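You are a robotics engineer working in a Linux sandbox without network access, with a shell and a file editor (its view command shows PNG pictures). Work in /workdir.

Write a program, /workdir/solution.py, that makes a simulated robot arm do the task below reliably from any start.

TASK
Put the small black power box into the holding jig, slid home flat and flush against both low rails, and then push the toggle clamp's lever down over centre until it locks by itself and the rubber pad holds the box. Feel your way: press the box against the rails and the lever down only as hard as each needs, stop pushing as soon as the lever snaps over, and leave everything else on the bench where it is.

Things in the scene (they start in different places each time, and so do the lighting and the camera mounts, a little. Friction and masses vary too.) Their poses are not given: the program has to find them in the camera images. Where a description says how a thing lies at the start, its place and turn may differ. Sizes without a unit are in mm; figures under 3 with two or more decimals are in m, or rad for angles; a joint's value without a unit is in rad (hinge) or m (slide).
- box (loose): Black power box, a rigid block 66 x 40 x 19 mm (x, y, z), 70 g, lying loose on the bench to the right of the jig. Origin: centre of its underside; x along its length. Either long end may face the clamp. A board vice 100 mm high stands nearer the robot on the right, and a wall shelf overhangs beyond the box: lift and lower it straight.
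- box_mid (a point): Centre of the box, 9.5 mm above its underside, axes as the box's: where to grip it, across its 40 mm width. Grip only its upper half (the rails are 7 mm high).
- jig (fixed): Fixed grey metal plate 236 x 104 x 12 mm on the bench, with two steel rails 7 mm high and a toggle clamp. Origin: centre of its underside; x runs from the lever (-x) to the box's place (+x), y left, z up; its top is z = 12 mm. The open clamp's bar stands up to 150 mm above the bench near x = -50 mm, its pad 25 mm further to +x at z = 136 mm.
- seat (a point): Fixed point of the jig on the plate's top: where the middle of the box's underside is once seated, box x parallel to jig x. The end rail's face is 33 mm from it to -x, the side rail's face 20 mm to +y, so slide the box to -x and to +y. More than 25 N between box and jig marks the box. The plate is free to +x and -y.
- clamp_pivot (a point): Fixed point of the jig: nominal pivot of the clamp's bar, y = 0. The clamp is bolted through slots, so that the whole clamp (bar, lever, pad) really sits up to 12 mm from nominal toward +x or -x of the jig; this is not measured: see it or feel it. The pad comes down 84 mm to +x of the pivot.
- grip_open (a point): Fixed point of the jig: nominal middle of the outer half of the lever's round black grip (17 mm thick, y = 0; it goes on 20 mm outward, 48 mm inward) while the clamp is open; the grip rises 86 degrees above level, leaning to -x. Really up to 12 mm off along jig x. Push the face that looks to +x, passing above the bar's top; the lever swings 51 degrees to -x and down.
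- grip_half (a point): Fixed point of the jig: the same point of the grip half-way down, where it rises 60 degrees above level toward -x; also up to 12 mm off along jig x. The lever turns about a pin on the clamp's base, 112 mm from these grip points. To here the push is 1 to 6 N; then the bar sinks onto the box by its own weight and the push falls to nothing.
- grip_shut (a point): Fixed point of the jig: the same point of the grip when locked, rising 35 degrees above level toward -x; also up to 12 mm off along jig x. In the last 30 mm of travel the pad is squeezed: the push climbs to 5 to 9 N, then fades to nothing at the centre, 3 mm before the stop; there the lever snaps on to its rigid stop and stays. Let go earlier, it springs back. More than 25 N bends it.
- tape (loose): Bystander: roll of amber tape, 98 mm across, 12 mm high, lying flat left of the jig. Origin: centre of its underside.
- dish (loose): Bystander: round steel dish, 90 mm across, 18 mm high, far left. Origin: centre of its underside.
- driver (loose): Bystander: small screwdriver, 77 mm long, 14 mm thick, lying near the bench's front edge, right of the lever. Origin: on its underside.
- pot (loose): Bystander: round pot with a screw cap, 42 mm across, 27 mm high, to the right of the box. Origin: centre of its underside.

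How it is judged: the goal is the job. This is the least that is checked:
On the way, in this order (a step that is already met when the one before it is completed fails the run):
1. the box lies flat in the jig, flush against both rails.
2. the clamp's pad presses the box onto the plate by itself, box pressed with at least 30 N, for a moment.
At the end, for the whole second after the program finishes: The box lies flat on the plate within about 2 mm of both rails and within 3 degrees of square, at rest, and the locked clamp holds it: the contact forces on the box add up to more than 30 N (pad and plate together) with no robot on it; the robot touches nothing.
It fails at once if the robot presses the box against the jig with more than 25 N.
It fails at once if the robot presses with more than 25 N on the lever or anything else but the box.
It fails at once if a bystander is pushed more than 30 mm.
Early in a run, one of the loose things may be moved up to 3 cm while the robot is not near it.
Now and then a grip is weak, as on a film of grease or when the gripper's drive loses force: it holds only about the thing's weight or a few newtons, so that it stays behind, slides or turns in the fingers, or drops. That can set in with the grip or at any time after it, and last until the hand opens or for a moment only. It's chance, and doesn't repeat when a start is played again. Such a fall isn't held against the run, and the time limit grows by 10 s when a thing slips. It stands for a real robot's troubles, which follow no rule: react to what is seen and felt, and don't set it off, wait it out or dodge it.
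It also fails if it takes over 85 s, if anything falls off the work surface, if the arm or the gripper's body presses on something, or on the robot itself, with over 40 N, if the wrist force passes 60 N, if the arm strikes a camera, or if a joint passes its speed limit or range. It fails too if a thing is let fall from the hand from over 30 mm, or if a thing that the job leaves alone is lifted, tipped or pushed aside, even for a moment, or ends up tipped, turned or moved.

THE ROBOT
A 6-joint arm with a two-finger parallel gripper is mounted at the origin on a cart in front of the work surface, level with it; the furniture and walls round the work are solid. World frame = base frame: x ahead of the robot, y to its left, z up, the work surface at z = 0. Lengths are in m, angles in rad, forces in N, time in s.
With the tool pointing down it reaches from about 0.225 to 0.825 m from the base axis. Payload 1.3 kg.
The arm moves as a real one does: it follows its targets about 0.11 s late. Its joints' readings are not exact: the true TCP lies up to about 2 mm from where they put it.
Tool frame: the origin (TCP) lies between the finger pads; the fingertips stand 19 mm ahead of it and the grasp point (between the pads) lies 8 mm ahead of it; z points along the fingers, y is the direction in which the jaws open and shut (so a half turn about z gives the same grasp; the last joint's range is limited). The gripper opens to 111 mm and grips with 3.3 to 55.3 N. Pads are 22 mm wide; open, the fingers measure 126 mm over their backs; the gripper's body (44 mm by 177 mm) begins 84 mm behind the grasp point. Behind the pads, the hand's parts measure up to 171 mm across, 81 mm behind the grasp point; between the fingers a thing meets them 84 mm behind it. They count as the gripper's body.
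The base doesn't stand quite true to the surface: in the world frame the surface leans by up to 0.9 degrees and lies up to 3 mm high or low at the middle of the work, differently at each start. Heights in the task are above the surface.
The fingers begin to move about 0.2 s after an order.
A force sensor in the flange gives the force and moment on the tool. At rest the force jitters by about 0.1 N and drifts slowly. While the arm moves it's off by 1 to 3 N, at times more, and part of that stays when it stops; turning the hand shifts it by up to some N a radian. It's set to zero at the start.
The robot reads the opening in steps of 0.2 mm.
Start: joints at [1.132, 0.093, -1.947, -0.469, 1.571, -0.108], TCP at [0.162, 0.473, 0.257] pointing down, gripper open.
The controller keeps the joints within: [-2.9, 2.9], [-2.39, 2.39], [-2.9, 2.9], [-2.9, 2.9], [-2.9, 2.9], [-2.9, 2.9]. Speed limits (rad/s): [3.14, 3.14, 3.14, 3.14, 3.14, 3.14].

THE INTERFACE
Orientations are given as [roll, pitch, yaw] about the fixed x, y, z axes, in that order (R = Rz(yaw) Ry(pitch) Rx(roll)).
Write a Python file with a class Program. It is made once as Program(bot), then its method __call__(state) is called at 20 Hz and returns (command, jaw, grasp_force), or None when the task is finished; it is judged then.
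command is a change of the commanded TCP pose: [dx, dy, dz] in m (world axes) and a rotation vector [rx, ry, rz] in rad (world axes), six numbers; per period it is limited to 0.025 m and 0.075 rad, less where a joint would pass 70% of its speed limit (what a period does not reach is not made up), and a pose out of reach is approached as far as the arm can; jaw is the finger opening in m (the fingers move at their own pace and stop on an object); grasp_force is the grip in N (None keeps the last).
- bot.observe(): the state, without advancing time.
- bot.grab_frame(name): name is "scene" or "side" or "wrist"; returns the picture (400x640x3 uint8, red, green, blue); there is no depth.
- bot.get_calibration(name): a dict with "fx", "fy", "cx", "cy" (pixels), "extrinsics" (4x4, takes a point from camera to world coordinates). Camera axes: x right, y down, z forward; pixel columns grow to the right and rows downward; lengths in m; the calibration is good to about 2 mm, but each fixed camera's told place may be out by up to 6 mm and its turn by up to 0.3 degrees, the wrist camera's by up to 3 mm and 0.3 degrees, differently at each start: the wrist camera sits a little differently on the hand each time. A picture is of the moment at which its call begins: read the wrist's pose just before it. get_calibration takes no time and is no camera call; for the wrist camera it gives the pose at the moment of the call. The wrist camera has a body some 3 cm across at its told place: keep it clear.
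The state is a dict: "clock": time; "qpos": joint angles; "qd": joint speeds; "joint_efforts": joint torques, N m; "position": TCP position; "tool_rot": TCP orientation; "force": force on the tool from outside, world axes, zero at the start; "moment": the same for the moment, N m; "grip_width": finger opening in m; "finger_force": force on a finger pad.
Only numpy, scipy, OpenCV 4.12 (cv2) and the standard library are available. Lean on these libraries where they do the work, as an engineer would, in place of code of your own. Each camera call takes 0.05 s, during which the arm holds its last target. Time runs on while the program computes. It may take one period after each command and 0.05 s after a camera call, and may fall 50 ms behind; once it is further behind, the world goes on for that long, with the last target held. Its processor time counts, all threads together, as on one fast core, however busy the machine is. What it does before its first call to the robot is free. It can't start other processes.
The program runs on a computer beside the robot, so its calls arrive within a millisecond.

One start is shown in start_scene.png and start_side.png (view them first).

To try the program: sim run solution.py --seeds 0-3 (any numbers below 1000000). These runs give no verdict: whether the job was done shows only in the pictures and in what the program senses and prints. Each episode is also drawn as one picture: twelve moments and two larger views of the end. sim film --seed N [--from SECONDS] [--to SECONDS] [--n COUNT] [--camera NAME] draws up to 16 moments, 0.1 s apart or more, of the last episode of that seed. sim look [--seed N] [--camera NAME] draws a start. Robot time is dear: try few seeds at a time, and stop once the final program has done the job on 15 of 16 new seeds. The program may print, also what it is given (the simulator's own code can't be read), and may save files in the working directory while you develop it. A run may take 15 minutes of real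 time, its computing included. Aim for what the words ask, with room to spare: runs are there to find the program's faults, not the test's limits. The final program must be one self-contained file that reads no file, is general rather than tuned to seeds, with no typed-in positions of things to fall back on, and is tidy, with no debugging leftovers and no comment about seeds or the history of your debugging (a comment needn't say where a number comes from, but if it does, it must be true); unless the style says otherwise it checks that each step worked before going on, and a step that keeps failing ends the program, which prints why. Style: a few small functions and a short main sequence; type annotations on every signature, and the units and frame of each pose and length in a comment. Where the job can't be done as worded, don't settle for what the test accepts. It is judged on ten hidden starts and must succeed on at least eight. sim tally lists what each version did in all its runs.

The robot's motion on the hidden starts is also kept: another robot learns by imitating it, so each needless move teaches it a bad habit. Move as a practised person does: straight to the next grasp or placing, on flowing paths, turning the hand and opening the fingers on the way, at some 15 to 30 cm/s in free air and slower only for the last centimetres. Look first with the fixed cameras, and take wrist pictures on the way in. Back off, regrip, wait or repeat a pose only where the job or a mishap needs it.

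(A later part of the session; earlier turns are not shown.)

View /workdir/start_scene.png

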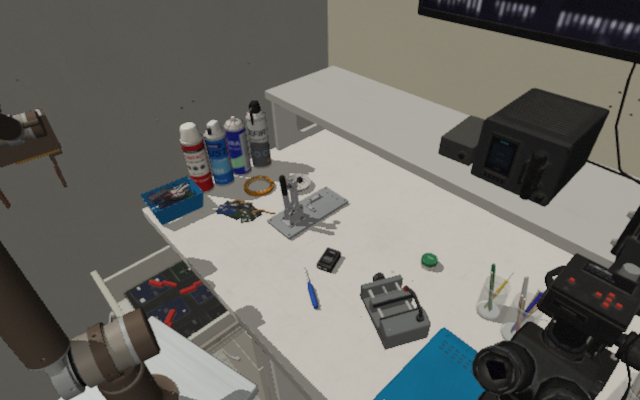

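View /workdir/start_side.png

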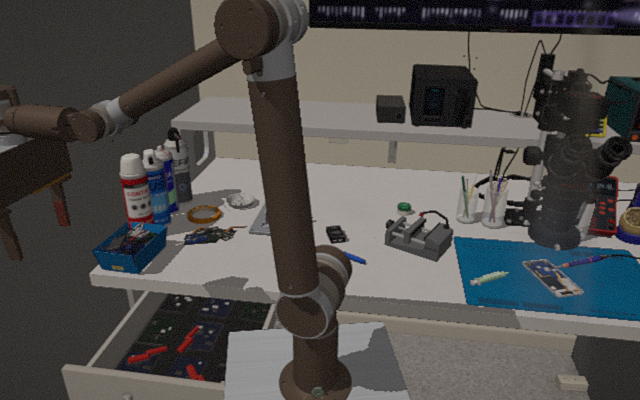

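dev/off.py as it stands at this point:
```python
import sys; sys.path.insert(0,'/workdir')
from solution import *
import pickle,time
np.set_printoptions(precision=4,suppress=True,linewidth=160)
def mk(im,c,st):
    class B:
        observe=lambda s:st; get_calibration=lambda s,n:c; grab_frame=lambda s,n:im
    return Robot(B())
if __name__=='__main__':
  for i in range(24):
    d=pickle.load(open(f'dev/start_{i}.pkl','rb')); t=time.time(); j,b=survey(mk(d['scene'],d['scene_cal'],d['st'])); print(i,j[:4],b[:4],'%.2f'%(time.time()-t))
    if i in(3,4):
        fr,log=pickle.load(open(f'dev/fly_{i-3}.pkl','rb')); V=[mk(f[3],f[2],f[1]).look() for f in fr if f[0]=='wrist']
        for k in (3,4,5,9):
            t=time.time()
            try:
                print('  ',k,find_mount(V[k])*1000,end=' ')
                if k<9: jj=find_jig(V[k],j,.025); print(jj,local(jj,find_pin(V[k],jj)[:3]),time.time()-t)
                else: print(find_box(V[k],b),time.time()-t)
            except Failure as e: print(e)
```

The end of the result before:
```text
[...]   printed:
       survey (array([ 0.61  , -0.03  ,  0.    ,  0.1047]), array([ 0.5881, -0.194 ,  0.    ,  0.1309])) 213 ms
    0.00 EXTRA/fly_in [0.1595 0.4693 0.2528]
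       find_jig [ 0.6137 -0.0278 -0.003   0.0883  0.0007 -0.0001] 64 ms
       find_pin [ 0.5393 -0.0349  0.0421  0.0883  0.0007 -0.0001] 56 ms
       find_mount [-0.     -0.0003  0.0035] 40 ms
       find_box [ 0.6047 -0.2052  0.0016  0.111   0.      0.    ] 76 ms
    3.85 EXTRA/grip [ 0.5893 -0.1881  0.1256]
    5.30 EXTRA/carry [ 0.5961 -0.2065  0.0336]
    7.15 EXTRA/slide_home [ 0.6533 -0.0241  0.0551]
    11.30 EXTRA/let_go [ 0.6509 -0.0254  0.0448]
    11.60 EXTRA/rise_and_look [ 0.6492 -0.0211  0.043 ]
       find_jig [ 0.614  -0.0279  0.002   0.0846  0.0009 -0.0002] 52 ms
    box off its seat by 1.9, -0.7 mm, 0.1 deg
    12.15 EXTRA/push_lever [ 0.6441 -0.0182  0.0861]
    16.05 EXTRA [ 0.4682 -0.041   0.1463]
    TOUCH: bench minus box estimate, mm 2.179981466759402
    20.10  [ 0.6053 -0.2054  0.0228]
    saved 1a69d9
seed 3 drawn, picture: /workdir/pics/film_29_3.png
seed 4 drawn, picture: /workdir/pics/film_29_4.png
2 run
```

View /workdir/pics/film_29_3.png

```bash
cd /workdir; cat > dev/tr.py <<'E'
from off import *
def load(n):
    R=pickle.load(open(f'dev/run_{n}.pkl','rb')); R['V']=[View(*v[2]) for v in R['views']]; R['c']=lambda k:[r for n,r in R['calls'] if n==k]; return R
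if __name__=='__main__':
    R=load(sys.argv[1]); m=R['c']('find_mount')[0]; jig=moved(R['c']('find_jig')[0],*m); pin=moved(R['c']('find_pin')[0],*m)
    np.set_printoptions(precision=1,suppress=True,floatmode='fixed')
    for ph,st,t in R['log']:
        if not any(k in ph for k in sys.argv[2:]): continue
        f=local(jig,st['force']+jig[:3]); p=local(jig,st['position'])*1e3
        if 'lever' in ph:
            q=local(pin,st['position'])-[PAD_HALF,0,TIP]; a=np.arctan2(q[2],-q[0])-np.arcsin(GRIP_RADIUS/np.hypot(q[0],q[2]))
            if a>1.62: continue
            print('%.2f'%st['clock'],p,'ang %.1f togo %.1f'%(np.degrees(a),(a-SHUT)*115),f,'n %.1f t %.1f'%(f@[np.sin(a),0,np.cos(a)],f@[-np.cos(a),0,np.sin(a)]),(st['position']-t[:3])*1e3)
        else: print('%.2f'%st['clock'],ph[-6:],p,local(jig,t[:3])*1e3,f,'%.1f %.1f'%(st['grip_width']*1e3,st['finger_force']),(st['tool_rot']-[np.pi*np.sign(st['tool_rot'][0]),0,jig[3]])*1e3)
E
python3 dev/tr.py a6d2a2 slide let_go rise; python3 dev/tr.py a6d2a2 lever;  python3 dev/tr.py 1a69d9 lever; python3 dev/tr.py 1a69d9 slide
```

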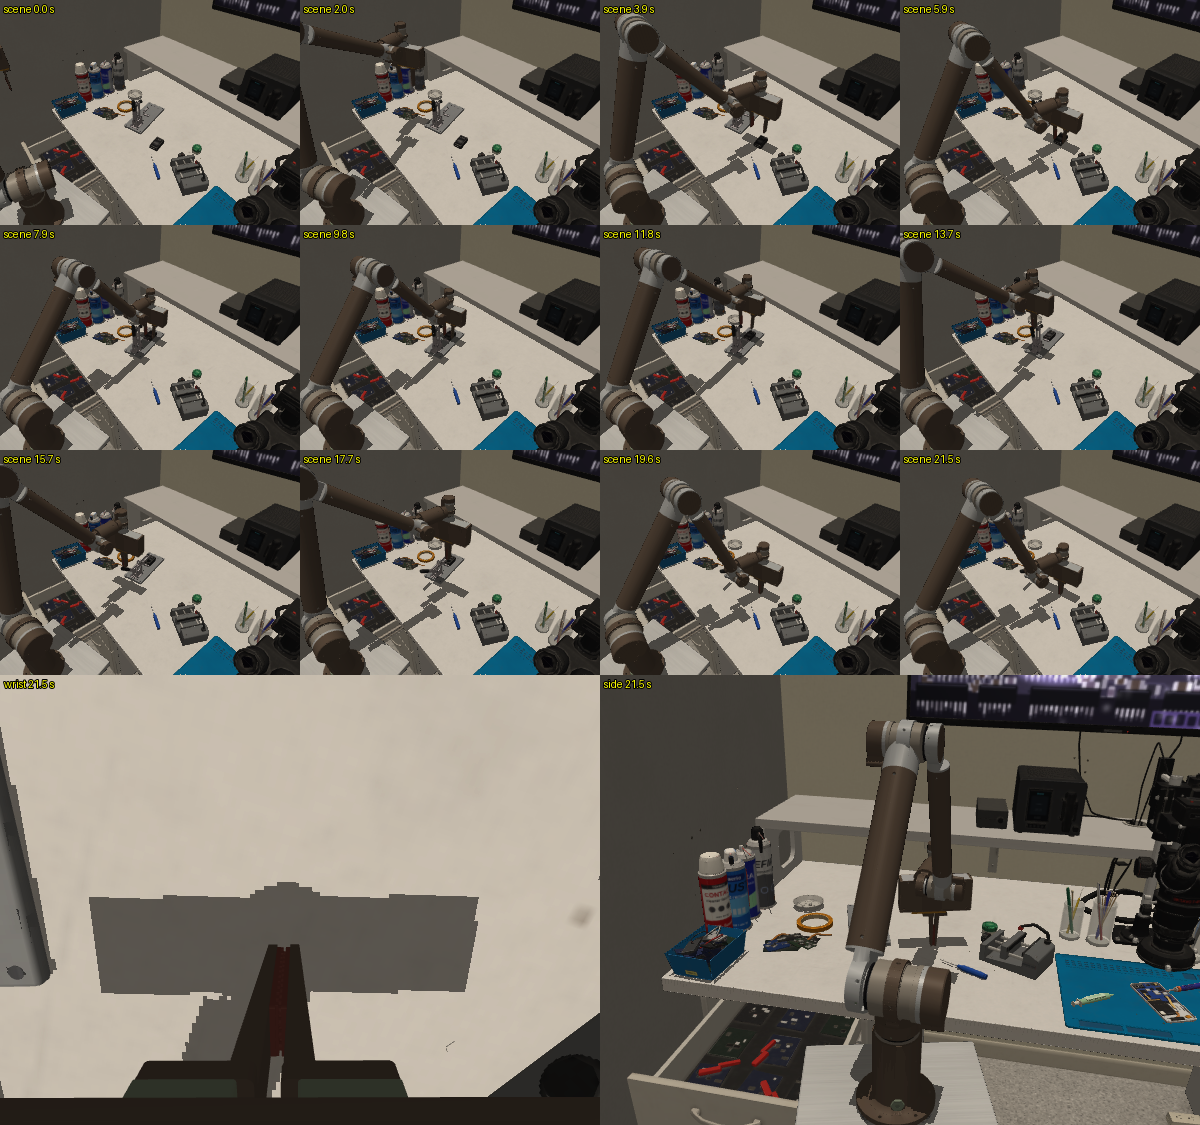

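```text
7.45 e_home [34.5 -4.9 54.4] [35.4 -5.0 52.7] [ 0.1 -1.1 -1.0] 40.4 30.0 [ 3.6 -0.2 -1.0]
7.50 e_home [35.2 -4.0 54.4] [35.4 -5.0 51.5] [ 0.4 -1.5 -1.1] 40.4 30.0 [ 3.0 -0.3  0.6]
7.55 e_home [35.7 -4.3 54.1] [35.4 -5.0 50.2] [ 0.4 -1.8 -1.1] 40.4 30.0 [ 1.6 -0.5  0.6]
7.60 e_home [35.6 -4.7 53.0] [35.4 -5.0 49.0] [ 0.2 -2.1 -0.5] 40.4 30.0 [0.8 1.1 0.2]
7.65 e_home [35.0 -5.0 51.3] [35.4 -5.0 47.7] [-0.0 -2.0 -1.0] 40.4 30.0 [-0.1  3.9  0.2]
7.70 e_home [35.2 -4.9 50.0] [35.4 -5.0 46.6] [ 0.1 -1.8 -1.1] 40.4 30.0 [0.0 3.8 0.3]
7.75 e_home [35.7 -4.7 49.3] [35.4 -5.0 45.7] [ 0.1 -1.6 -0.9] 40.4 30.0 [0.7 1.8 0.4]
7.80 e_home [36.1 -4.7 48.5] [35.4 -5.0 45.0] [ 0.0 -2.2 -0.8] 40.4 30.0 [1.0 0.5 0.3]
7.85 e_home [36.3 -4.7 47.5] [34.9 -4.6 45.4] [-3.4 -1.0  5.0] 40.4 30.0 [ 0.9 -0.1  0.2]
7.90 e_home [36.9 -4.9 47.5] [34.5 -4.3 45.4] [-0.3 -1.7  1.2] 40.4 30.0 [-0.4 -2.4  0.4]
7.95 e_home [37.0 -4.9 47.5] [34.1 -4.0 45.4] [-0.3 -1.6  0.2] 40.4 30.0 [-0.9 -3.0  0.5]
8.00 e_home [37.1 -4.9 47.5] [33.7 -3.6 45.3] [-0.2 -1.6 -0.1] 40.4 30.0 [-1.0 -3.6  0.1]
8.05 e_home [37.2 -5.0 47.5] [33.4 -3.3 45.2] [ 0.3 -1.8 -0.4] 40.4 30.0 [-1.0 -4.2 -0.4]
8.10 e_home [37.0 -5.0 47.5] [33.0 -3.0 45.2] [ 0.4 -1.8  0.2] 40.4 30.0 [-1.2 -5.1 -0.8]
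8.15 e_home [36.9 -5.0 47.5] [32.7 -2.7 45.3] [ 0.7 -1.8  1.3] 40.4 30.0 [-1.2 -6.0 -1.2]
8.20 e_home [36.6 -4.9 47.4] [32.4 -2.3 45.4] [ 0.9 -1.9  2.3] 40.4 30.0 [-1.3 -6.7 -1.7]
8.25 e_home [36.4 -4.9 47.4] [32.1 -2.0 45.6] [ 1.1 -1.9  3.4] 40.4 30.0 [-1.8 -7.3 -2.0]
8.30 e_home [36.2 -4.8 47.4] [31.9 -1.7 46.0] [ 1.3 -2.0  5.1] 40.4 30.0 [-2.3 -7.7 -2.2]
8.35 e_home [36.0 -4.8 47.4] [31.6 -1.4 46.4] [ 1.8 -2.1  5.9] 40.4 30.0 [-2.1 -8.0 -2.7]
8.40 e_home [35.9 -4.8 47.4] [31.4 -1.1 46.9] [ 1.8 -2.2  6.7] 40.4 30.0 [-1.8 -8.3 -3.1]
8.45 e_home [35.8 -4.7 47.4] [31.2 -0.8 47.3] [ 2.1 -2.1  6.5] 40.4 30.0 [-1.7 -8.2 -3.6]
8.50 e_home [35.3 -4.7 47.4] [31.0 -0.5 47.8] [ 1.6 -2.1  5.9] 40.4 30.0 [-1.6 -7.6 -4.0]
8.55 e_home [34.9 -4.6 47.4] [30.7 -0.2 48.1] [ 1.7 -2.2  5.3] 40.4 30.0 [-1.6 -6.9 -4.4]
8.60 e_home [34.5 -4.5 47.4] [30.5  0.1 48.5] [ 1.8 -1.8  5.0] 40.4 30.0 [-1.6 -6.3 -4.7]
8.65 e_home [34.0 -4.5 47.4] [30.3  0.4 48.8] [ 1.7 -1.8  4.7] 40.4 30.0 [-1.6 -5.6 -5.0]
8.70 e_home [33.6 -4.4 47.4] [30.0  0.7 49.1] [ 1.5 -1.8  4.2] 40.4 30.0 [-1.7 -4.9 -5.4]
8.75 e_home [32.8 -4.3 47.4] [29.8  1.1 49.4] [ 1.4 -1.6  3.8] 40.4 30.0 [-1.5 -3.4 -5.8]
8.80 e_home [32.4 -4.1 47.4] [29.8  1.4 49.4] [ 4.5 -1.8  1.3] 40.4 30.0 [-1.6 -2.7 -2.1]
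8.85 e_home [32.2 -4.1 47.7] [30.0  1.7 49.3] [ 7.4 -2.3 -1.5] 40.4 30.0 [-1.8 -2.9 -2.5]
8.90 e_home [32.1 -4.2 47.8] [30.3  1.9 49.0] [ 8.2 -2.4 -2.3] 40.4 30.0 [-0.7 -3.0 -3.5]
8.95 e_home [32.1 -4.1 47.8] [30.6  2.2 48.8] [ 8.3 -2.4 -2.0] 40.4 30.0 [-2.3 -2.9 -3.3]
9.00 e_home [32.1 -4.0 47.9] [30.9  2.5 48.6] [ 8.9 -2.5 -2.3] 40.4 30.0 [-5.6 -3.0 -2.6]
9.05 e_home [32.1 -3.9 47.9] [31.2  2.8 48.3] [ 8.5 -2.1 -2.3] 40.4 30.0 [-7.1 -2.9 -2.5]
9.10 e_home [32.1 -3.9 47.9] [31.6  3.1 48.1] [ 8.8 -2.3 -2.0] 40.4 30.0 [-8.2 -2.9 -2.5]
9.15 e_home [32.1 -3.8 47.9] [31.9  3.3 47.9] [ 8.6 -2.5 -1.9] 40.4 30.0 [-9.7 -2.9 -2.4]
9.20 e_home [32.1 -3.7 48.0] [32.2  3.6 47.7] [ 8.9 -2.7 -2.3] 40.4 30.0 [-10.9  -2.8  -2.3]
9.25 e_home [32.1 -3.7 48.0] [32.6  3.8 47.5] [ 8.8 -2.8 -1.9] 40.4 30.0 [-11.2  -2.7  -2.6]
9.30 e_home [32.1 -3.7 48.0] [32.9  4.0 47.3] [ 8.4 -2.9 -1.8] 40.4 30.0 [-11.6  -2.4  -2.8]
9.35 e_home [32.1 -3.7 48.0] [33.1  4.3 47.1] [ 7.8 -3.0 -2.1] 40.4 30.0 [-12.1  -1.9  -2.9]
9.40 e_home [32.2 -3.5 48.1] [33.3  4.5 46.9] [ 7.0 -3.1 -1.6] 40.4 30.0 [-12.0  -1.5  -3.2]
9.45 e_home [32.2 -3.3 48.1] [33.4  4.7 46.8] [ 6.4 -3.4 -1.1] 40.4 30.0 [-12.3  -1.3  -3.2]
9.50 e_home [32.3 -3.0 48.2] [33.6  4.9 46.7] [ 6.0 -3.3 -0.9] 40.4 30.0 [-12.1  -1.1  -3.3]
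9.55 e_home [32.3 -2.7 48.2] [33.6  5.1 46.5] [ 5.5 -3.0 -0.9] 40.4 30.0 [-11.9  -0.9  -3.2]
9.60 e_home [32.3 -2.5 48.2] [33.7  5.3 46.4] [ 5.3 -3.0 -0.8] 40.4 30.0 [-11.9  -0.8  -3.2]
9.65 e_home [32.3 -2.2 48.2] [33.7  5.5 46.3] [ 5.2 -3.0 -1.2] 40.4 30.0 [-11.9  -0.8  -3.2]
9.70 e_home [32.3 -1.9 48.2] [33.7  5.8 46.2] [ 4.8 -3.0 -0.9] 40.4 30.0 [-11.9  -0.7  -3.1]
9.75 e_home [32.3 -1.7 48.2] [33.8  6.0 46.0] [ 5.3 -2.9 -0.7] 40.4 30.0 [-11.8  -0.7  -3.0]
9.80 e_home [32.3 -1.3 48.2] [33.8  6.2 45.9] [ 4.5 -3.0 -0.8] 40.4 30.0 [-11.5  -0.6  -3.7]
9.85 e_home [32.4 -0.5 48.1] [33.7  6.4 45.9] [ 3.5 -3.2 -0.1] 40.4 30.0 [-10.5   0.0  -4.2]
9.90 e_home [32.5 -0.4 47.8] [33.6  6.6 45.9] [ 2.8 -4.2  0.4] 40.4 30.0 [-12.6   0.7  -4.1]
9.95 e_home [32.5 -0.4 47.6] [33.2  6.6 46.0] [ 0.5 -4.9  2.8] 40.4 30.0 [-12.3   1.1  -4.4]
10.00 e_home [32.5 -0.4 47.6] [32.8  6.6 46.3] [-1.0 -5.6  3.7] 40.4 30.0 [-13.1   1.3  -4.6]
10.05 e_home [32.5 -0.4 47.6] [32.3  6.6 46.6] [-1.2 -6.2  4.1] 40.4 30.0 [-13.5   1.3  -4.7]
10.10 e_home [32.5 -0.3 47.6] [31.9  6.5 46.8] [-0.9 -6.8  4.1] 40.4 30.0 [-13.4   1.3  -4.9]
10.15 e_home [32.6 -0.3 47.6] [31.4  6.4 47.1] [-1.1 -7.3  4.1] 40.4 30.0 [-13.5   1.2  -4.9]
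10.20 e_home [32.6 -0.3 47.6] [30.9  6.3 47.4] [-1.3 -7.4  4.2] 40.4 30.0 [-13.7   1.2  -5.0]
10.25 e_home [32.6 -0.3 47.6] [30.5  6.2 47.7] [-1.3 -7.2  4.0] 40.4 30.0 [-13.6   1.2  -5.0]
10.30 e_home [32.6 -0.3 47.6] [30.0  6.1 48.0] [-1.2 -7.4  4.2] 40.4 30.0 [-13.7   1.2  -4.9]
10.35 e_home [32.5 -0.3 47.6] [29.5  5.9 48.2] [-1.2 -7.3  4.2] 40.4 30.0 [-13.6   1.3  -5.0]
10.40 e_home [32.5 -0.3 47.6] [29.1  5.8 48.5] [-0.3 -7.3  4.0] 40.4 30.0 [-13.6   0.9  -4.9]
10.45 e_home [32.5 -0.3 47.6] [28.9  5.7 48.8] [ 1.0 -7.3  3.9] 40.4 30.0 [-13.5   0.6  -5.0]
10.50 e_home [32.5 -0.3 47.6] [28.6  5.6 49.1] [ 1.5 -7.3  4.3] 40.4 30.0 [-13.5  -0.1  -5.0]
10.55 e_home [32.5 -0.3 47.6] [28.4  5.5 49.3] [ 2.2 -7.3  4.0] 40.4 30.0 [-13.6  -0.6  -5.1]
10.60 e_home [32.5 -0.3 47.6] [28.3  5.3 49.6] [ 2.9 -7.2  4.1] 40.4 30.0 [-13.5  -1.0  -5.1]
10.65 e_home [32.4 -0.3 47.6] [28.2  5.2 49.8] [ 4.2 -7.2  2.3] 40.4 30.0 [-13.6  -1.3  -5.2]
10.70 e_home [32.4 -0.3 47.6] [28.3  5.1 49.8] [ 5.4 -7.4  1.7] 40.4 30.0 [-13.6  -1.4  -5.0]
10.75 let_go [32.4 -0.3 47.7] [28.3  5.1 49.8] [ 5.8 -7.4  1.0] 40.4 30.0 [-13.6  -1.6  -4.8]
10.80 let_go [32.4 -0.3 47.7] [28.3  5.1 49.8] [ 5.8 -7.2  1.1] 40.4 30.0 [-13.5  -1.5  -4.6]
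10.85 let_go [32.3 -0.3 47.7] [28.3  5.1 49.8] [ 6.0 -7.4  0.9] 40.4 30.0 [-13.6  -1.5  -4.6]
10.90 let_go [32.3 -0.3 47.7] [28.3  5.1 49.8] [ 5.9 -7.5  0.8] 40.4 30.0 [-13.5  -1.5  -4.6]
10.95 let_go [32.3 -0.3 47.7] [28.3  5.1 49.8] [ 5.8 -7.2  0.9] 40.4 30.0 [-13.6  -1.5  -4.5]
11.00 let_go [32.0  1.0 47.4] [28.3  5.1 49.8] [ 4.7 -6.0  1.2] 43.8 2.1 [-7.9 -0.4 -4.4]
11.05 d_look [30.7  3.9 46.1] [28.3  5.1 50.0] [ 0.8 -3.0  1.8] 50.3 1.2 [ 0.0  3.3 -3.3]
11.10 d_look [29.0  6.8 44.3] [28.3  5.1 50.7] [ 0.8 -2.0 -0.4] 56.4 0.3 [ 6.4  8.0 -1.1]
11.15 d_look [27.9  8.0 43.6] [28.3  5.1 52.5] [ 1.2 -2.7 -1.1] 58.8 0.4 [ 6.4 10.1  1.3]
11.20 d_look [27.6  8.5 44.6] [28.3  5.1 55.9] [ 0.5 -1.6 -0.8] 59.6 0.1 [7.5 9.7 1.6]
11.25 d_look [27.4  8.5 46.4] [28.3  5.1 60.8] [-0.1 -1.5 -1.2] 59.8 0.1 [7.1 9.1 1.9]
11.30 d_look [27.3  8.5 49.4] [28.3  5.1 67.3] [ 0.1 -2.0 -1.7] 60.0 0.0 [6.6 8.1 2.3]
11.35 d_look [27.1  8.3 53.7] [28.3  5.1 74.9] [ 0.2 -1.2 -0.7] 60.0 0.0 [5.5 7.4 2.5]
11.40 d_look [26.4  8.1 58.9] [28.3  5.1 83.0] [ 0.3 -1.4 -1.6] 60.0 0.0 [4.5 8.0 2.5]
11.45 d_look [25.4  8.0 65.0] [28.3  5.1 91.4] [-0.7 -1.4 -0.9] 60.0 0.0 [3.8 9.6 2.7]
11.50 d_look [24.8  8.1 72.1] [28.3  5.1 99.7] [-0.0 -1.5 -1.1] 60.0 0.0 [ 3.9 10.4  2.8]
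11.55 d_look [25.0  8.1 80.4] [ 28.3   5.1 107.8] [ 0.0 -1.6 -0.3] 60.0 0.0 [3.8 9.5 2.8]
12.95 [-72.2   1.7 181.9] ang 91.9 togo 114.3 [ 1.0 -1.4 -0.5] n 1.0 t -0.5 [6.1 2.7 2.7]
13.00 [-74.5   1.2 181.3] ang 90.8 togo 112.1 [ 0.2 -1.5 -0.6] n 0.2 t -0.6 [4.4 2.2 2.2]
13.05 [-76.2   0.8 180.9] ang 90.0 togo 110.4 [ 0.3 -1.5 -0.4] n 0.3 t -0.4 [3.0 1.7 1.7]
13.10 [-77.3   0.4 180.6] ang 89.5 togo 109.3 [ 0.1 -1.6 -0.3] n 0.1 t -0.3 [3.2 1.3 1.4]
13.15 [-78.0   0.0 180.4] ang 89.1 togo 108.6 [ 0.7 -1.7 -0.5] n 0.6 t -0.5 [3.7 1.0 1.1]
13.20 [-78.9  -0.2 180.2] ang 88.7 togo 107.7 [ 0.3 -1.5 -0.3] n 0.3 t -0.3 [4.0 0.7 0.8]
13.25 [-80.1  -0.4 180.0] ang 88.1 togo 106.5 [ 0.3 -1.9 -0.4] n 0.2 t -0.4 [4.1 0.5 0.7]
13.30 [-81.3  -0.6 179.9] ang 87.5 togo 105.3 [ 0.0 -1.8 -0.5] n 0.0 t -0.5 [4.1 0.3 0.6]
13.35 [-82.6  -0.7 180.0] ang 86.8 togo 104.0 [ 0.6 -1.9 -0.3] n 0.6 t -0.3 [4.1 0.3 0.7]
13.40 [-83.7  -0.7 180.0] ang 86.3 togo 102.9 [ 0.9 -1.8 -0.6] n 0.9 t -0.6 [4.3 0.3 0.7]
13.45 [-85.0  -0.7 180.0] ang 85.7 togo 101.7 [ 1.0 -1.7 -0.7] n 0.9 t -0.7 [4.5 0.3 0.7]
13.50 [-86.3  -0.7 179.9] ang 85.0 togo 100.4 [ 1.4 -1.3 -0.8] n 1.3 t -0.9 [5.0 0.3 0.8]
13.55 [-87.7  -0.7 179.9] ang 84.3 togo 99.0 [ 0.9 -1.7 -1.1] n 0.8 t -1.2 [5.7 0.3 0.9]
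13.60 [-89.3  -0.7 179.7] ang 83.5 togo 97.4 [ 1.2 -1.9 -1.7] n 1.0 t -1.9 [6.5 0.4 1.0]
13.65 [-91.2  -0.7 179.6] ang 82.6 togo 95.5 [ 1.8 -1.6 -1.1] n 1.7 t -1.3 [7.5 0.4 1.2]
13.70 [-93.3  -0.7 179.5] ang 81.6 togo 93.4 [ 1.2 -1.7 -0.8] n 1.1 t -1.0 [8.3 0.5 1.4]
13.75 [-95.7  -0.7 179.3] ang 80.3 togo 91.0 [ 0.9 -2.3 -0.3] n 0.8 t -0.5 [8.8 0.5 1.7]
13.80 [-98.5  -0.7 179.0] ang 79.0 togo 88.2 [ 1.1 -2.0 -0.5] n 1.0 t -0.7 [9.0 0.5 2.0]
13.85 [-101.3   -0.6  178.7] ang 77.5 togo 85.4 [ 1.7 -2.4 -1.4] n 1.3 t -1.7 [9.1 0.6 2.3]
13.90 [-104.2   -0.6  178.2] ang 76.1 togo 82.5 [ 1.7 -1.9 -1.5] n 1.3 t -1.9 [9.2 0.6 2.5]
13.95 [-107.0   -0.6  177.8] ang 74.7 togo 79.7 [ 2.3 -1.5 -1.3] n 1.8 t -1.9 [9.3 0.6 2.9]
14.00 [-109.9   -0.6  177.2] ang 73.3 togo 76.8 [ 2.6 -1.4 -1.4] n 2.1 t -2.1 [9.3 0.6 3.2]
14.05 [-112.6   -0.6  176.6] ang 71.9 togo 74.0 [ 2.5 -1.2 -1.3] n 1.9 t -2.0 [9.4 0.6 3.5]
14.10 [-115.4   -0.6  176.0] ang 70.5 togo 71.2 [ 3.3 -1.3 -1.8] n 2.5 t -2.8 [9.5 0.6 3.9]
14.15 [-118.2   -0.6  175.2] ang 69.1 togo 68.4 [ 3.6 -1.6 -1.7] n 2.8 t -2.9 [9.5 0.6 4.2]
14.20 [-121.0   -0.6  174.3] ang 67.6 togo 65.5 [ 4.3 -1.4 -2.0] n 3.2 t -3.5 [9.5 0.6 4.5]
14.25 [-123.9   -0.6  173.3] ang 66.1 togo 62.4 [ 4.0 -1.4 -1.8] n 2.9 t -3.2 [9.3 0.6 4.7]
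14.30 [-126.9   -0.6  172.1] ang 64.5 togo 59.2 [ 4.1 -1.2 -1.2] n 3.2 t -2.9 [9.0 0.5 4.8]
14.35 [-130.1   -0.7  170.7] ang 62.8 togo 55.7 [ 3.3 -1.6 -1.0] n 2.5 t -2.4 [8.5 0.5 4.7]
14.40 [-133.3   -0.7  169.1] ang 61.0 togo 52.1 [ 2.0 -1.7 -0.7] n 1.5 t -1.6 [7.9 0.5 4.5]
14.45 [-136.4   -0.7  167.4] ang 59.2 togo 48.6 [ 1.0 -1.1 -0.7] n 0.5 t -1.1 [7.4 0.4 4.4]
14.50 [-139.3   -0.7  165.8] ang 57.6 togo 45.3 [ 0.7 -1.1 -0.4] n 0.3 t -0.7 [7.1 0.4 4.4]
14.55 [-142.0   -0.8  164.3] ang 56.1 togo 42.3 [ 0.3 -1.6 -0.4] n 0.0 t -0.4 [6.7 0.3 4.4]
14.60 [-144.5   -0.9  162.9] ang 54.6 togo 39.4 [ 0.2 -1.9 -0.3] n -0.0 t -0.3 [6.4 0.2 4.4]
14.65 [-146.8   -0.9  161.4] ang 53.2 togo 36.6 [ 0.3 -2.1 -0.2] n 0.1 t -0.4 [5.9 0.1 4.3]
14.70 [-149.1   -1.0  160.0] ang 51.9 togo 34.0 [ 0.0 -1.4 -0.2] n -0.1 t -0.2 [5.5 0.0 4.2]
14.75 [-150.4   -1.0  159.2] ang 51.2 togo 32.5 [ 1.6 -1.1  0.2] n 1.3 t -0.9 [5.8 0.0 4.7]
14.80 [-151.4   -1.0  158.7] ang 50.6 togo 31.4 [ 2.7 -1.9  0.4] n 2.3 t -1.4 [6.3 0.0 5.4]
14.85 [-152.6   -1.0  157.9] ang 49.9 togo 30.0 [ 3.2 -2.0  0.9] n 3.1 t -1.4 [6.4 0.0 5.7]
14.90 [-153.7   -1.0  157.1] ang 49.3 togo 28.6 [ 4.0 -1.8  0.7] n 3.5 t -2.1 [6.5 0.0 5.9]
14.95 [-154.8   -1.0  156.3] ang 48.6 togo 27.2 [ 5.1 -1.3  1.2] n 4.7 t -2.5 [6.5 0.0 6.1]
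15.00 [-155.9   -1.0  155.4] ang 47.8 togo 25.8 [ 5.6 -1.6  1.3] n 5.0 t -2.8 [6.4 0.0 6.1]
15.05 [-157.0   -1.1  154.4] ang 47.1 togo 24.4 [ 5.5 -2.2  1.6] n 5.1 t -2.6 [ 6.3 -0.0  6.0]
15.10 [-157.8   -1.1  153.8] ang 46.6 togo 23.4 [ 6.3 -1.9  2.3] n 6.2 t -2.6 [ 6.4 -0.0  6.2]
15.15 [-158.5   -1.1  153.2] ang 46.2 togo 22.4 [ 7.0 -1.4  2.6] n 6.8 t -2.9 [ 6.4 -0.0  6.3]
15.20 [-159.3   -1.1  152.5] ang 45.7 togo 21.4 [ 6.9 -1.6  2.6] n 6.7 t -3.0 [ 6.4 -0.0  6.4]
15.25 [-160.0   -1.1  151.8] ang 45.2 togo 20.4 [ 6.7 -1.4  2.5] n 6.5 t -2.9 [ 6.3 -0.0  6.4]
15.30 [-160.8   -1.1  151.4] ang 44.8 togo 19.6 [ 5.4 -1.7  4.1] n 6.7 t -1.0 [ 6.2 -0.0  6.5]
15.35 [-161.5   -1.1  150.7] ang 44.3 togo 18.6 [ 5.6 -1.4  3.8] n 6.7 t -1.4 [ 6.0 -0.1  6.4]
15.40 [-162.2   -1.1  150.1] ang 43.8 togo 17.7 [ 5.7 -1.4  3.5] n 6.5 t -1.7 [ 5.8 -0.1  6.3]
15.45 [-162.8   -1.1  149.5] ang 43.4 togo 16.8 [ 5.4 -1.7  3.6] n 6.4 t -1.5 [ 5.6 -0.1  6.3]
15.50 [-163.4   -1.1  149.0] ang 43.0 togo 16.0 [ 6.0 -1.4  3.2] n 6.5 t -2.2 [ 5.5 -0.1  6.2]
15.55 [-164.1   -1.1  148.4] ang 42.6 togo 15.2 [ 6.0 -1.6  2.6] n 6.0 t -2.6 [ 5.2 -0.1  6.1]
15.60 [-164.7   -1.1  147.9] ang 42.2 togo 14.4 [ 5.7 -1.2  2.3] n 5.5 t -2.7 [ 5.0 -0.1  6.0]
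15.65 [-165.4   -1.1  147.3] ang 41.7 togo 13.5 [ 6.2 -1.3  2.6] n 6.1 t -2.9 [ 4.8 -0.1  5.9]
15.70 [-166.0   -1.1  146.8] ang 41.3 togo 12.7 [ 6.3 -1.7  1.9] n 5.6 t -3.5 [ 4.6 -0.1  5.8]
15.75 [-166.6   -1.1  146.2] ang 40.9 togo 11.8 [ 6.0 -1.7  1.4] n 5.0 t -3.6 [ 4.3 -0.1  5.6]
15.80 [-167.4   -1.1  145.6] ang 40.4 togo 10.9 [ 5.8 -1.8  0.9] n 4.4 t -3.9 [ 4.0 -0.2  5.5]
15.85 [-168.1   -1.1  144.9] ang 39.9 togo 9.9 [ 5.2 -1.7  0.0] n 3.4 t -4.0 [ 3.6 -0.2  5.2]
15.90 [-169.1   -1.1  144.1] ang 39.3 togo 8.6 [ 4.0 -1.7  0.2] n 2.7 t -2.9 [ 3.0 -0.2  4.9]
15.95 [-170.6   -1.1  142.9] ang 38.4 togo 6.8 [ 3.0 -1.8  0.3] n 2.1 t -2.2 [ 1.9 -0.3  4.1]
13.45 [-51.5   0.7 181.4] ang 91.9 togo 114.1 [0.7 3.9 0.2] n 0.7 t 0.2 [5.9 1.8 2.2]
13.50 [-53.7   0.4 180.9] ang 90.8 togo 112.0 [ 0.0  3.9 -0.3] n 0.0 t -0.3 [4.3 1.4 1.8]
13.55 [-55.3   0.2 180.6] ang 90.0 togo 110.3 [ 0.5  3.7 -0.1] n 0.5 t -0.1 [2.9 1.0 1.5]
13.60 [-56.4  -0.1 180.4] ang 89.4 togo 109.3 [0.4 4.0 0.0] n 0.4 t 0.0 [3.1 0.8 1.2]
13.65 [-57.1  -0.2 180.2] ang 89.1 togo 108.5 [ 0.7  4.1 -0.0] n 0.7 t -0.1 [3.6 0.6 0.9]
13.70 [-58.1  -0.4 180.0] ang 88.6 togo 107.6 [ 0.6  4.4 -0.1] n 0.6 t -0.1 [4.0 0.5 0.7]
13.75 [-59.0  -0.4 180.1] ang 88.1 togo 106.7 [ 1.2  3.5 -0.3] n 1.2 t -0.3 [4.3 0.5 0.8]
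13.80 [-60.1  -0.5 180.1] ang 87.6 togo 105.6 [ 1.4  3.6 -0.4] n 1.4 t -0.4 [4.4 0.5 0.8]
13.85 [-61.4  -0.5 180.0] ang 86.9 togo 104.3 [ 1.4  3.7 -0.3] n 1.3 t -0.3 [4.3 0.5 0.7]
13.90 [-62.7  -0.4 180.0] ang 86.3 togo 103.0 [ 1.4  4.1 -0.3] n 1.4 t -0.4 [4.3 0.5 0.7]
13.95 [-64.0  -0.5 180.0] ang 85.7 togo 101.7 [ 1.3  3.8 -0.3] n 1.2 t -0.4 [4.5 0.5 0.7]
14.00 [-65.3  -0.4 179.9] ang 85.0 togo 100.4 [ 1.5  4.0 -0.0] n 1.5 t -0.2 [5.0 0.6 0.8]
14.05 [-66.7  -0.4 179.9] ang 84.3 togo 99.0 [ 1.5  3.9 -0.2] n 1.5 t -0.3 [5.7 0.7 0.9]
14.10 [-68.3  -0.4 179.8] ang 83.5 togo 97.4 [ 1.7  4.0 -0.5] n 1.6 t -0.7 [6.5 0.7 1.0]
14.15 [-70.1  -0.4 179.7] ang 82.6 togo 95.6 [ 1.9  3.9 -0.4] n 1.8 t -0.7 [7.5 0.9 1.2]
14.20 [-72.3  -0.4 179.5] ang 81.6 togo 93.5 [ 1.6  3.3 -0.5] n 1.5 t -0.7 [8.3 0.9 1.4]
14.25 [-74.7  -0.3 179.3] ang 80.4 togo 91.0 [ 2.1  3.4 -1.1] n 1.9 t -1.4 [8.9 1.0 1.7]
14.30 [-77.4  -0.2 179.0] ang 79.0 togo 88.4 [ 1.7  3.6 -1.3] n 1.4 t -1.6 [9.1 1.1 2.0]
14.35 [-80.2  -0.2 178.7] ang 77.6 togo 85.6 [ 2.0  3.6 -1.0] n 1.8 t -1.4 [9.3 1.2 2.3]
14.40 [-83.0  -0.1 178.3] ang 76.2 togo 82.7 [ 3.2  2.9 -1.2] n 2.8 t -1.9 [9.4 1.3 2.6]
14.45 [-85.8  -0.0 177.8] ang 74.8 togo 80.0 [ 3.3  2.5 -0.8] n 3.0 t -1.6 [9.5 1.4 2.9]
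14.50 [-88.6   0.0 177.3] ang 73.5 togo 77.2 [ 3.5  3.0 -0.6] n 3.2 t -1.5 [9.6 1.4 3.3]
14.55 [-91.3   0.0 176.8] ang 72.1 togo 74.4 [ 4.2  3.5 -1.0] n 3.7 t -2.3 [9.7 1.5 3.7]
14.60 [-94.1   0.1 176.1] ang 70.7 togo 71.6 [ 4.3  3.0 -1.1] n 3.6 t -2.5 [9.7 1.5 4.0]
14.65 [-97.0   0.1 175.3] ang 69.2 togo 68.6 [ 4.7  3.7 -1.1] n 4.0 t -2.7 [9.7 1.6 4.3]
14.70 [-100.0    0.2  174.3] ang 67.6 togo 65.5 [ 3.9  3.6 -1.5] n 3.0 t -2.9 [9.5 1.6 4.4]
14.75 [-103.1    0.3  173.1] ang 66.0 togo 62.2 [ 4.0  3.2 -1.0] n 3.3 t -2.5 [9.1 1.6 4.5]
14.80 [-106.3    0.3  171.7] ang 64.2 togo 58.7 [3.0 3.0 0.0] n 2.7 t -1.3 [8.6 1.6 4.4]
14.85 [-109.6    0.3  170.2] ang 62.4 togo 55.1 [ 2.0  3.3 -0.2] n 1.7 t -1.1 [8.0 1.5 4.2]
14.90 [-112.7    0.2  168.6] ang 60.7 togo 51.5 [ 1.7  4.1 -0.8] n 1.1 t -1.5 [7.5 1.4 4.1]
14.95 [-115.7    0.0  167.1] ang 59.1 togo 48.3 [ 0.7  3.9 -0.1] n 0.6 t -0.5 [7.2 1.2 4.1]
15.00 [-118.3   -0.2  165.7] ang 57.6 togo 45.3 [0.6 3.7 0.0] n 0.5 t -0.3 [7.1 1.0 4.3]
15.05 [-120.9   -0.4  164.4] ang 56.1 togo 42.4 [ 0.7  3.5 -0.1] n 0.5 t -0.4 [6.9 0.8 4.4]
15.10 [-123.4   -0.5  163.0] ang 54.7 togo 39.6 [ 0.6  3.9 -0.2] n 0.4 t -0.5 [6.5 0.6 4.5]
15.15 [-125.4   -0.6  161.7] ang 53.5 togo 37.2 [ 1.6  3.9 -0.4] n 1.0 t -1.2 [6.4 0.5 4.6]
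15.20 [-126.6   -0.6  161.2] ang 52.9 togo 35.9 [3.2 3.6 0.4] n 2.8 t -1.6 [6.9 0.6 5.4]
15.25 [-127.9   -0.5  160.5] ang 52.2 togo 34.4 [4.3 3.3 0.5] n 3.7 t -2.3 [7.2 0.7 6.0]
15.30 [-129.3   -0.4  159.6] ang 51.4 togo 32.9 [5.6 3.6 0.3] n 4.5 t -3.2 [7.4 0.8 6.3]
15.35 [-130.5   -0.4  158.8] ang 50.6 togo 31.4 [6.3 2.5 0.8] n 5.4 t -3.3 [7.5 0.8 6.6]
15.40 [-131.8   -0.4  157.8] ang 49.8 togo 29.7 [6.7 2.7 1.2] n 5.8 t -3.4 [7.4 0.9 6.6]
15.45 [-132.9   -0.4  157.0] ang 49.2 togo 28.4 [7.2 3.3 1.8] n 6.6 t -3.3 [7.5 0.9 6.8]
15.50 [-133.8   -0.3  156.3] ang 48.6 togo 27.3 [7.5 3.0 1.3] n 6.5 t -4.0 [7.6 0.9 7.1]
15.55 [-134.7   -0.3  155.5] ang 48.0 togo 26.1 [7.8 2.4 1.4] n 6.8 t -4.2 [7.6 1.0 7.1]
15.60 [-135.6   -0.2  154.8] ang 47.4 togo 24.9 [8.0 3.0 1.9] n 7.2 t -4.0 [7.5 1.0 7.2]
15.65 [-136.5   -0.3  154.0] ang 46.8 togo 23.7 [8.1 2.9 1.8] n 7.1 t -4.2 [7.4 1.0 7.1]
15.70 [-137.4   -0.2  153.2] ang 46.2 togo 22.5 [7.7 2.7 1.9] n 6.9 t -3.9 [7.2 1.0 7.1]
15.75 [-138.4   -0.2  152.4] ang 45.6 togo 21.3 [6.1 3.3 3.0] n 6.5 t -2.2 [6.9 0.9 6.9]
15.80 [-139.3   -0.2  151.6] ang 45.0 togo 20.1 [5.4 3.5 4.2] n 6.8 t -0.9 [6.6 0.9 6.8]
15.85 [-140.3   -0.2  150.7] ang 44.3 togo 18.8 [5.4 2.9 3.7] n 6.4 t -1.3 [6.1 0.9 6.5]
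15.90 [-141.4   -0.2  149.8] ang 43.7 togo 17.4 [5.4 2.7 3.0] n 5.9 t -1.9 [5.6 0.9 6.1]
15.95 [-142.5   -0.1  148.9] ang 43.0 togo 16.0 [5.5 2.7 1.4] n 4.8 t -3.1 [5.0 0.9 5.6]
16.00 [-144.0   -0.1  147.5] ang 41.9 togo 13.9 [5.1 2.3 0.6] n 3.8 t -3.4 [3.9 0.8 4.7]
7.15 e_home [39.8  0.5 54.6] [39.6 -5.0 52.7] [ 0.6  3.6 -1.2] 40.6 30.0 [ 8.6 -1.9  2.3]
7.20 e_home [40.6  2.0 54.5] [39.6 -5.0 51.5] [ 0.3  4.1 -1.1] 40.6 30.0 [ 9.7 -2.3  7.2]
7.25 e_home [40.3 -1.6 54.1] [39.6 -5.0 50.2] [ 0.6  4.0 -0.7] 40.6 30.0 [-0.1 -0.2  5.4]
7.30 e_home [39.7 -4.6 53.0] [39.6 -5.0 49.0] [ 1.3  3.4 -0.3] 40.6 30.0 [-3.6  2.3  2.2]
7.35 e_home [39.1 -6.2 51.3] [39.6 -5.0 47.7] [ 0.6  4.1 -1.0] 40.6 30.0 [ 0.3  4.1 -1.4]
7.40 e_home [39.0 -8.6 50.1] [39.6 -5.0 46.6] [ 0.2  2.8 -1.0] 40.6 30.0 [-4.4  4.6 -3.5]
7.45 e_home [39.8 -7.2 49.4] [39.6 -5.0 45.7] [ 0.2  3.8 -0.9] 40.6 30.0 [ 0.1  1.5 -2.7]
7.50 e_home [40.5 -5.0 48.5] [39.6 -5.0 45.0] [-0.0  3.9 -0.7] 40.6 30.0 [ 5.1 -0.8 -0.9]
7.55 e_home [40.9 -3.3 47.4] [39.6 -5.0 44.5] [ 0.5  3.9 -0.6] 40.6 30.0 [ 8.8 -1.7  0.7]
7.60 e_home [41.2 -2.7 46.7] [39.6 -5.0 44.1] [ 0.5  4.0 -0.9] 40.6 30.0 [ 6.6 -1.8  2.2]
7.65 e_home [41.4 -2.7 46.3] [39.6 -5.0 43.8] [ 0.4  4.1 -0.9] 40.6 30.0 [ 3.4 -2.0  3.4]
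7.70 e_home [41.5 -2.4 45.9] [39.6 -5.0 43.4] [ 0.6  3.9 -1.0] 40.6 30.0 [ 2.5 -2.4  4.0]
7.75 e_home [41.6 -2.5 45.6] [39.6 -5.0 43.1] [ 0.5  3.9 -1.2] 40.6 30.0 [ 1.9 -2.6  4.2]
7.80 e_home [41.7 -2.7 45.3] [39.6 -5.0 42.7] [ 0.8  3.9 -1.1] 40.6 30.0 [ 1.1 -2.8  4.1]
7.85 e_home [41.8 -3.0 45.1] [39.6 -5.0 42.4] [ 0.8  3.9 -0.9] 40.6 30.0 [ 0.2 -3.0  3.9]
7.90 e_home [41.8 -3.2 44.7] [39.6 -5.0 42.0] [ 1.0  4.3 -1.1] 40.6 30.0 [ 0.3 -3.1  3.5]
7.95 e_home [41.8 -3.7 44.5] [39.6 -5.0 41.7] [ 0.6  4.6 -1.0] 40.6 30.0 [-0.1 -3.2  2.9]
8.00 e_home [41.8 -4.3 44.2] [39.6 -5.0 41.3] [ 0.4  4.5 -0.8] 40.6 30.0 [-0.7 -3.3  2.3]
8.05 e_home [42.0 -4.6 44.2] [39.6 -5.0 41.0] [ 1.0  4.1 -0.2] 40.6 30.0 [-0.9 -4.4  1.8]
8.10 e_home [42.0 -4.7 44.1] [39.2 -4.7 41.0] [0.2 4.3 1.0] 40.6 30.0 [-0.3 -5.3  1.4]
8.15 e_home [42.1 -4.8 44.1] [38.8 -4.3 41.1] [0.3 4.4 2.0] 40.6 30.0 [-0.5 -6.0  0.9]
8.20 e_home [42.1 -4.8 44.1] [38.5 -4.0 41.2] [1.2 4.3 2.0] 40.6 30.0 [-0.4 -6.9  0.8]
8.25 e_home [41.9 -4.8 44.1] [38.2 -3.7 41.4] [1.5 4.3 3.2] 40.6 30.0 [-0.7 -7.4  0.9]
8.30 e_home [41.7 -4.8 44.1] [37.9 -3.4 41.7] [1.7 4.5 4.2] 40.6 30.0 [-0.9 -7.8  0.6]
8.35 e_home [41.5 -4.8 44.0] [37.6 -3.0 42.1] [1.7 4.3 5.1] 40.6 30.0 [-1.1 -8.0  0.1]
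8.40 e_home [41.3 -4.8 44.0] [37.4 -2.7 42.5] [1.9 4.2 6.1] 40.6 30.0 [-1.2 -8.3 -0.4]
8.45 e_home [41.2 -4.7 44.0] [37.1 -2.4 43.0] [2.2 4.2 6.8] 40.6 30.0 [-1.2 -8.6 -0.8]
8.50 e_home [41.1 -4.7 44.0] [36.8 -2.1 43.5] [2.1 4.1 7.4] 40.6 30.0 [-1.2 -8.8 -1.2]
8.55 e_home [41.0 -4.7 44.0] [36.6 -1.8 44.0] [2.4 4.0 7.8] 40.6 30.0 [-1.2 -8.8 -1.5]
8.60 e_home [40.9 -4.7 44.0] [36.4 -1.5 44.5] [2.6 3.6 7.7] 40.6 30.0 [-1.3 -8.7 -2.0]
8.65 e_home [40.4 -4.6 44.0] [36.2 -1.3 45.0] [2.5 3.6 7.4] 40.6 30.0 [-1.2 -8.0 -2.4]
8.70 e_home [39.9 -4.5 44.1] [35.9 -1.0 45.5] [2.3 3.8 6.8] 40.6 30.0 [-1.0 -7.3 -2.7]
8.75 e_home [39.4 -4.4 44.0] [35.7 -0.7 46.0] [2.1 3.8 6.1] 40.6 30.0 [-1.1 -6.5 -3.0]
8.80 e_home [38.9 -4.3 44.1] [35.4 -0.4 46.4] [2.2 3.8 6.0] 40.6 30.0 [-1.1 -5.8 -3.4]
8.85 e_home [38.3 -4.2 44.1] [35.1 -0.1 46.8] [1.7 3.8 5.4] 40.6 30.0 [-1.0 -4.8 -3.7]
8.90 e_home [37.7 -4.1 44.1] [34.9  0.2 47.2] [2.0 3.9 5.3] 40.6 30.0 [-1.0 -3.6 -4.0]
8.95 e_home [37.2 -4.1 44.1] [34.7  0.4 47.4] [3.3 3.5 3.6] 40.6 30.0 [-0.9 -2.9 -3.1]
9.00 e_home [37.1 -3.9 44.2] [34.8  0.6 47.4] [6.7 2.7 0.5] 40.6 30.0 [-0.3 -3.1  2.7]
9.05 e_home [37.1 -3.6 44.4] [35.1  0.8 47.3] [ 8.0  2.8 -1.0] 40.6 30.0 [ 3.1 -3.7  2.7]
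9.10 e_home [37.0 -3.6 44.5] [35.4  1.0 47.1] [ 9.2  3.1 -1.6] 40.6 30.0 [ 4.9 -4.0  2.1]
9.15 e_home [37.0 -3.5 44.6] [35.7  1.2 46.9] [ 9.1  2.8 -1.5] 40.6 30.0 [ 3.3 -3.8  2.6]
9.20 e_home [37.0 -3.4 44.6] [35.9  1.4 46.8] [ 8.8  2.6 -1.1] 40.6 30.0 [ 2.9 -3.6  2.6]
9.25 e_home [37.1 -3.4 44.6] [36.2  1.6 46.6] [ 8.9  2.5 -1.2] 40.6 30.0 [ 3.1 -3.7  2.6]
9.30 e_home [37.1 -3.4 44.6] [36.5  1.8 46.5] [ 8.9  2.6 -1.3] 40.6 30.0 [ 3.5 -3.7  2.5]
9.35 e_home [37.0 -3.4 44.6] [36.8  2.0 46.4] [ 8.8  2.5 -1.2] 40.6 30.0 [ 3.2 -3.6  2.6]
9.40 e_home [37.0 -3.4 44.6] [37.1  2.2 46.2] [ 9.2  2.3 -1.4] 40.6 30.0 [ 3.1 -3.6  2.7]
9.45 e_home [37.1 -3.4 44.6] [37.4  2.3 46.0] [ 9.4  2.4 -1.3] 40.6 30.0 [ 3.5 -3.6  2.6]
9.50 e_home [37.0 -3.4 44.6] [37.8  2.5 45.9] [ 9.4  2.4 -1.3] 40.6 30.0 [ 3.4 -3.5  2.5]
9.55 e_home [37.0 -3.4 44.6] [38.1  2.7 45.7] [ 9.3  2.4 -1.3] 40.6 30.0 [ 3.2 -3.1  2.7]
9.60 e_home [37.1 -3.4 44.6] [38.4  2.8 45.6] [ 8.7  2.5 -1.6] 40.6 30.0 [ 3.3 -2.7  2.6]
9.65 e_home [37.1 -3.4 44.6] [38.6  3.0 45.4] [ 8.3  2.5 -1.5] 40.6 30.0 [ 3.5 -2.3  2.4]
9.70 e_home [37.1 -3.4 44.6] [38.8  3.2 45.2] [ 8.0  2.6 -1.6] 40.6 30.0 [ 3.3 -1.9  2.3]
9.75 e_home [37.1 -3.4 44.6] [39.0  3.4 45.0] [ 7.7  2.6 -1.7] 40.6 30.0 [ 3.3 -1.6  2.1]
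9.80 e_home [37.1 -3.3 44.6] [39.2  3.6 44.9] [ 7.2  2.5 -1.6] 40.6 30.0 [ 3.4 -1.4  1.9]
9.85 e_home [37.1 -3.2 44.6] [39.3  3.7 44.7] [ 6.5  2.3 -1.3] 40.6 30.0 [ 3.0 -1.1  1.9]
9.90 e_home [37.2 -3.1 44.6] [39.3  3.9 44.6] [ 5.7  2.4 -1.0] 40.6 30.0 [ 2.8 -0.9  2.0]
9.95 e_home [37.2 -2.9 44.6] [39.3  4.1 44.5] [ 5.8  2.3 -1.0] 40.6 30.0 [ 2.8 -0.9  2.0]
10.00 e_home [37.2 -2.7 44.6] [39.3  4.3 44.3] [ 5.5  2.5 -0.8] 40.6 30.0 [ 2.8 -0.8  1.9]
10.05 e_home [37.2 -2.6 44.6] [39.3  4.5 44.2] [ 5.2  2.8 -0.8] 40.6 30.0 [ 2.8 -0.7  2.0]
10.10 e_home [37.2 -2.4 44.6] [39.4  4.7 44.1] [ 5.6  2.9 -0.9] 40.6 30.0 [ 2.8 -0.6  1.9]
10.15 e_home [37.2 -2.2 44.6] [39.3  4.9 44.0] [ 5.2  2.8 -0.9] 40.6 30.0 [ 2.8 -0.6  2.0]
10.20 e_home [37.2 -2.0 44.5] [39.3  5.1 43.9] [ 5.4  3.1 -0.8] 40.6 30.0 [ 2.8 -0.4  2.0]
10.25 e_home [37.2 -1.8 44.5] [39.3  5.3 43.8] [ 5.3  2.9 -0.9] 40.6 30.0 [ 2.6 -0.3  0.9]
10.30 e_home [37.2 -1.3 44.5] [39.3  5.5 43.7] [ 4.3  2.8 -0.8] 40.6 30.0 [ 1.6  0.1 -0.5]
10.35 e_home [37.3 -1.0 44.2] [39.2  5.7 43.5] [ 4.2  3.0 -0.7] 40.6 30.0 [-2.8  1.4 -0.9]
10.40 e_home [37.3 -0.8 44.2] [38.9  6.0 43.6] [2.2 3.3 1.4] 40.6 30.0 [-7.7  2.5 -0.9]
10.45 e_home [37.4 -0.8 44.3] [38.6  6.2 43.8] [0.8 2.3 2.4] 40.6 30.0 [-12.1   3.2  -1.0]
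10.50 e_home [37.4 -0.7 44.3] [38.2  6.2 43.9] [0.5 1.2 2.7] 40.6 30.0 [-13.5   3.5  -1.1]
10.55 e_home [37.4 -0.6 44.3] [37.8  6.3 44.1] [0.6 0.6 2.9] 40.6 30.0 [-14.0   3.5  -1.9]
10.60 e_home [37.4 -0.6 44.4] [37.4  6.2 44.3] [ 0.6 -0.3  2.6] 40.6 30.0 [-14.6   3.6  -2.2]
10.65 e_home [37.4 -0.6 44.4] [37.0  6.1 44.4] [ 0.3 -0.9  2.5] 40.6 30.0 [-14.4   3.5  -2.7]
10.70 e_home [37.4 -0.6 44.3] [36.6  6.0 44.6] [ 0.4 -1.3  2.7] 40.6 30.0 [-14.1   3.5  -3.1]
10.75 e_home [37.4 -0.6 44.3] [36.2  5.9 44.7] [ 0.2 -1.6  2.4] 40.6 30.0 [-13.8   3.4  -3.4]
10.80 e_home [37.4 -0.6 44.3] [35.8  5.7 44.9] [ 0.2 -2.0  2.6] 40.6 30.0 [-13.9   3.4  -3.4]
10.85 e_home [37.4 -0.6 44.3] [35.4  5.5 45.0] [ 0.1 -1.5  2.4] 40.6 30.0 [-13.8   3.5  -3.4]
10.90 e_home [37.4 -0.6 44.3] [35.0  5.4 45.2] [ 0.2 -1.7  2.5] 40.6 30.0 [-13.9   3.4  -3.4]
10.95 e_home [37.4 -0.6 44.3] [34.7  5.2 45.3] [ 1.6 -1.9  2.4] 40.6 30.0 [-13.9   3.0  -3.5]
11.00 e_home [37.4 -0.6 44.3] [34.5  5.0 45.5] [ 2.4 -2.1  2.3] 40.6 30.0 [-14.0   2.2  -3.5]
11.05 e_home [37.3 -0.6 44.4] [34.3  4.8 45.6] [ 2.7 -2.1  2.5] 40.6 30.0 [-14.1   1.6  -3.5]
11.10 e_home [37.3 -0.6 44.3] [34.1  4.6 45.8] [ 3.2 -2.2  2.3] 40.6 30.0 [-14.1   1.2  -3.4]
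11.15 e_home [37.3 -0.6 44.3] [34.0  4.4 45.9] [ 3.6 -2.3  2.3] 40.6 30.0 [-14.1   0.9  -3.3]
11.20 e_home [37.3 -0.6 44.3] [33.9  4.2 46.0] [ 4.0 -2.3  2.1] 40.6 30.0 [-14.1   0.6  -3.1]
11.25 e_home [37.3 -0.6 44.3] [33.8  4.0 46.1] [ 4.4 -2.3  2.3] 40.6 30.0 [-14.2   0.5  -2.9]
```

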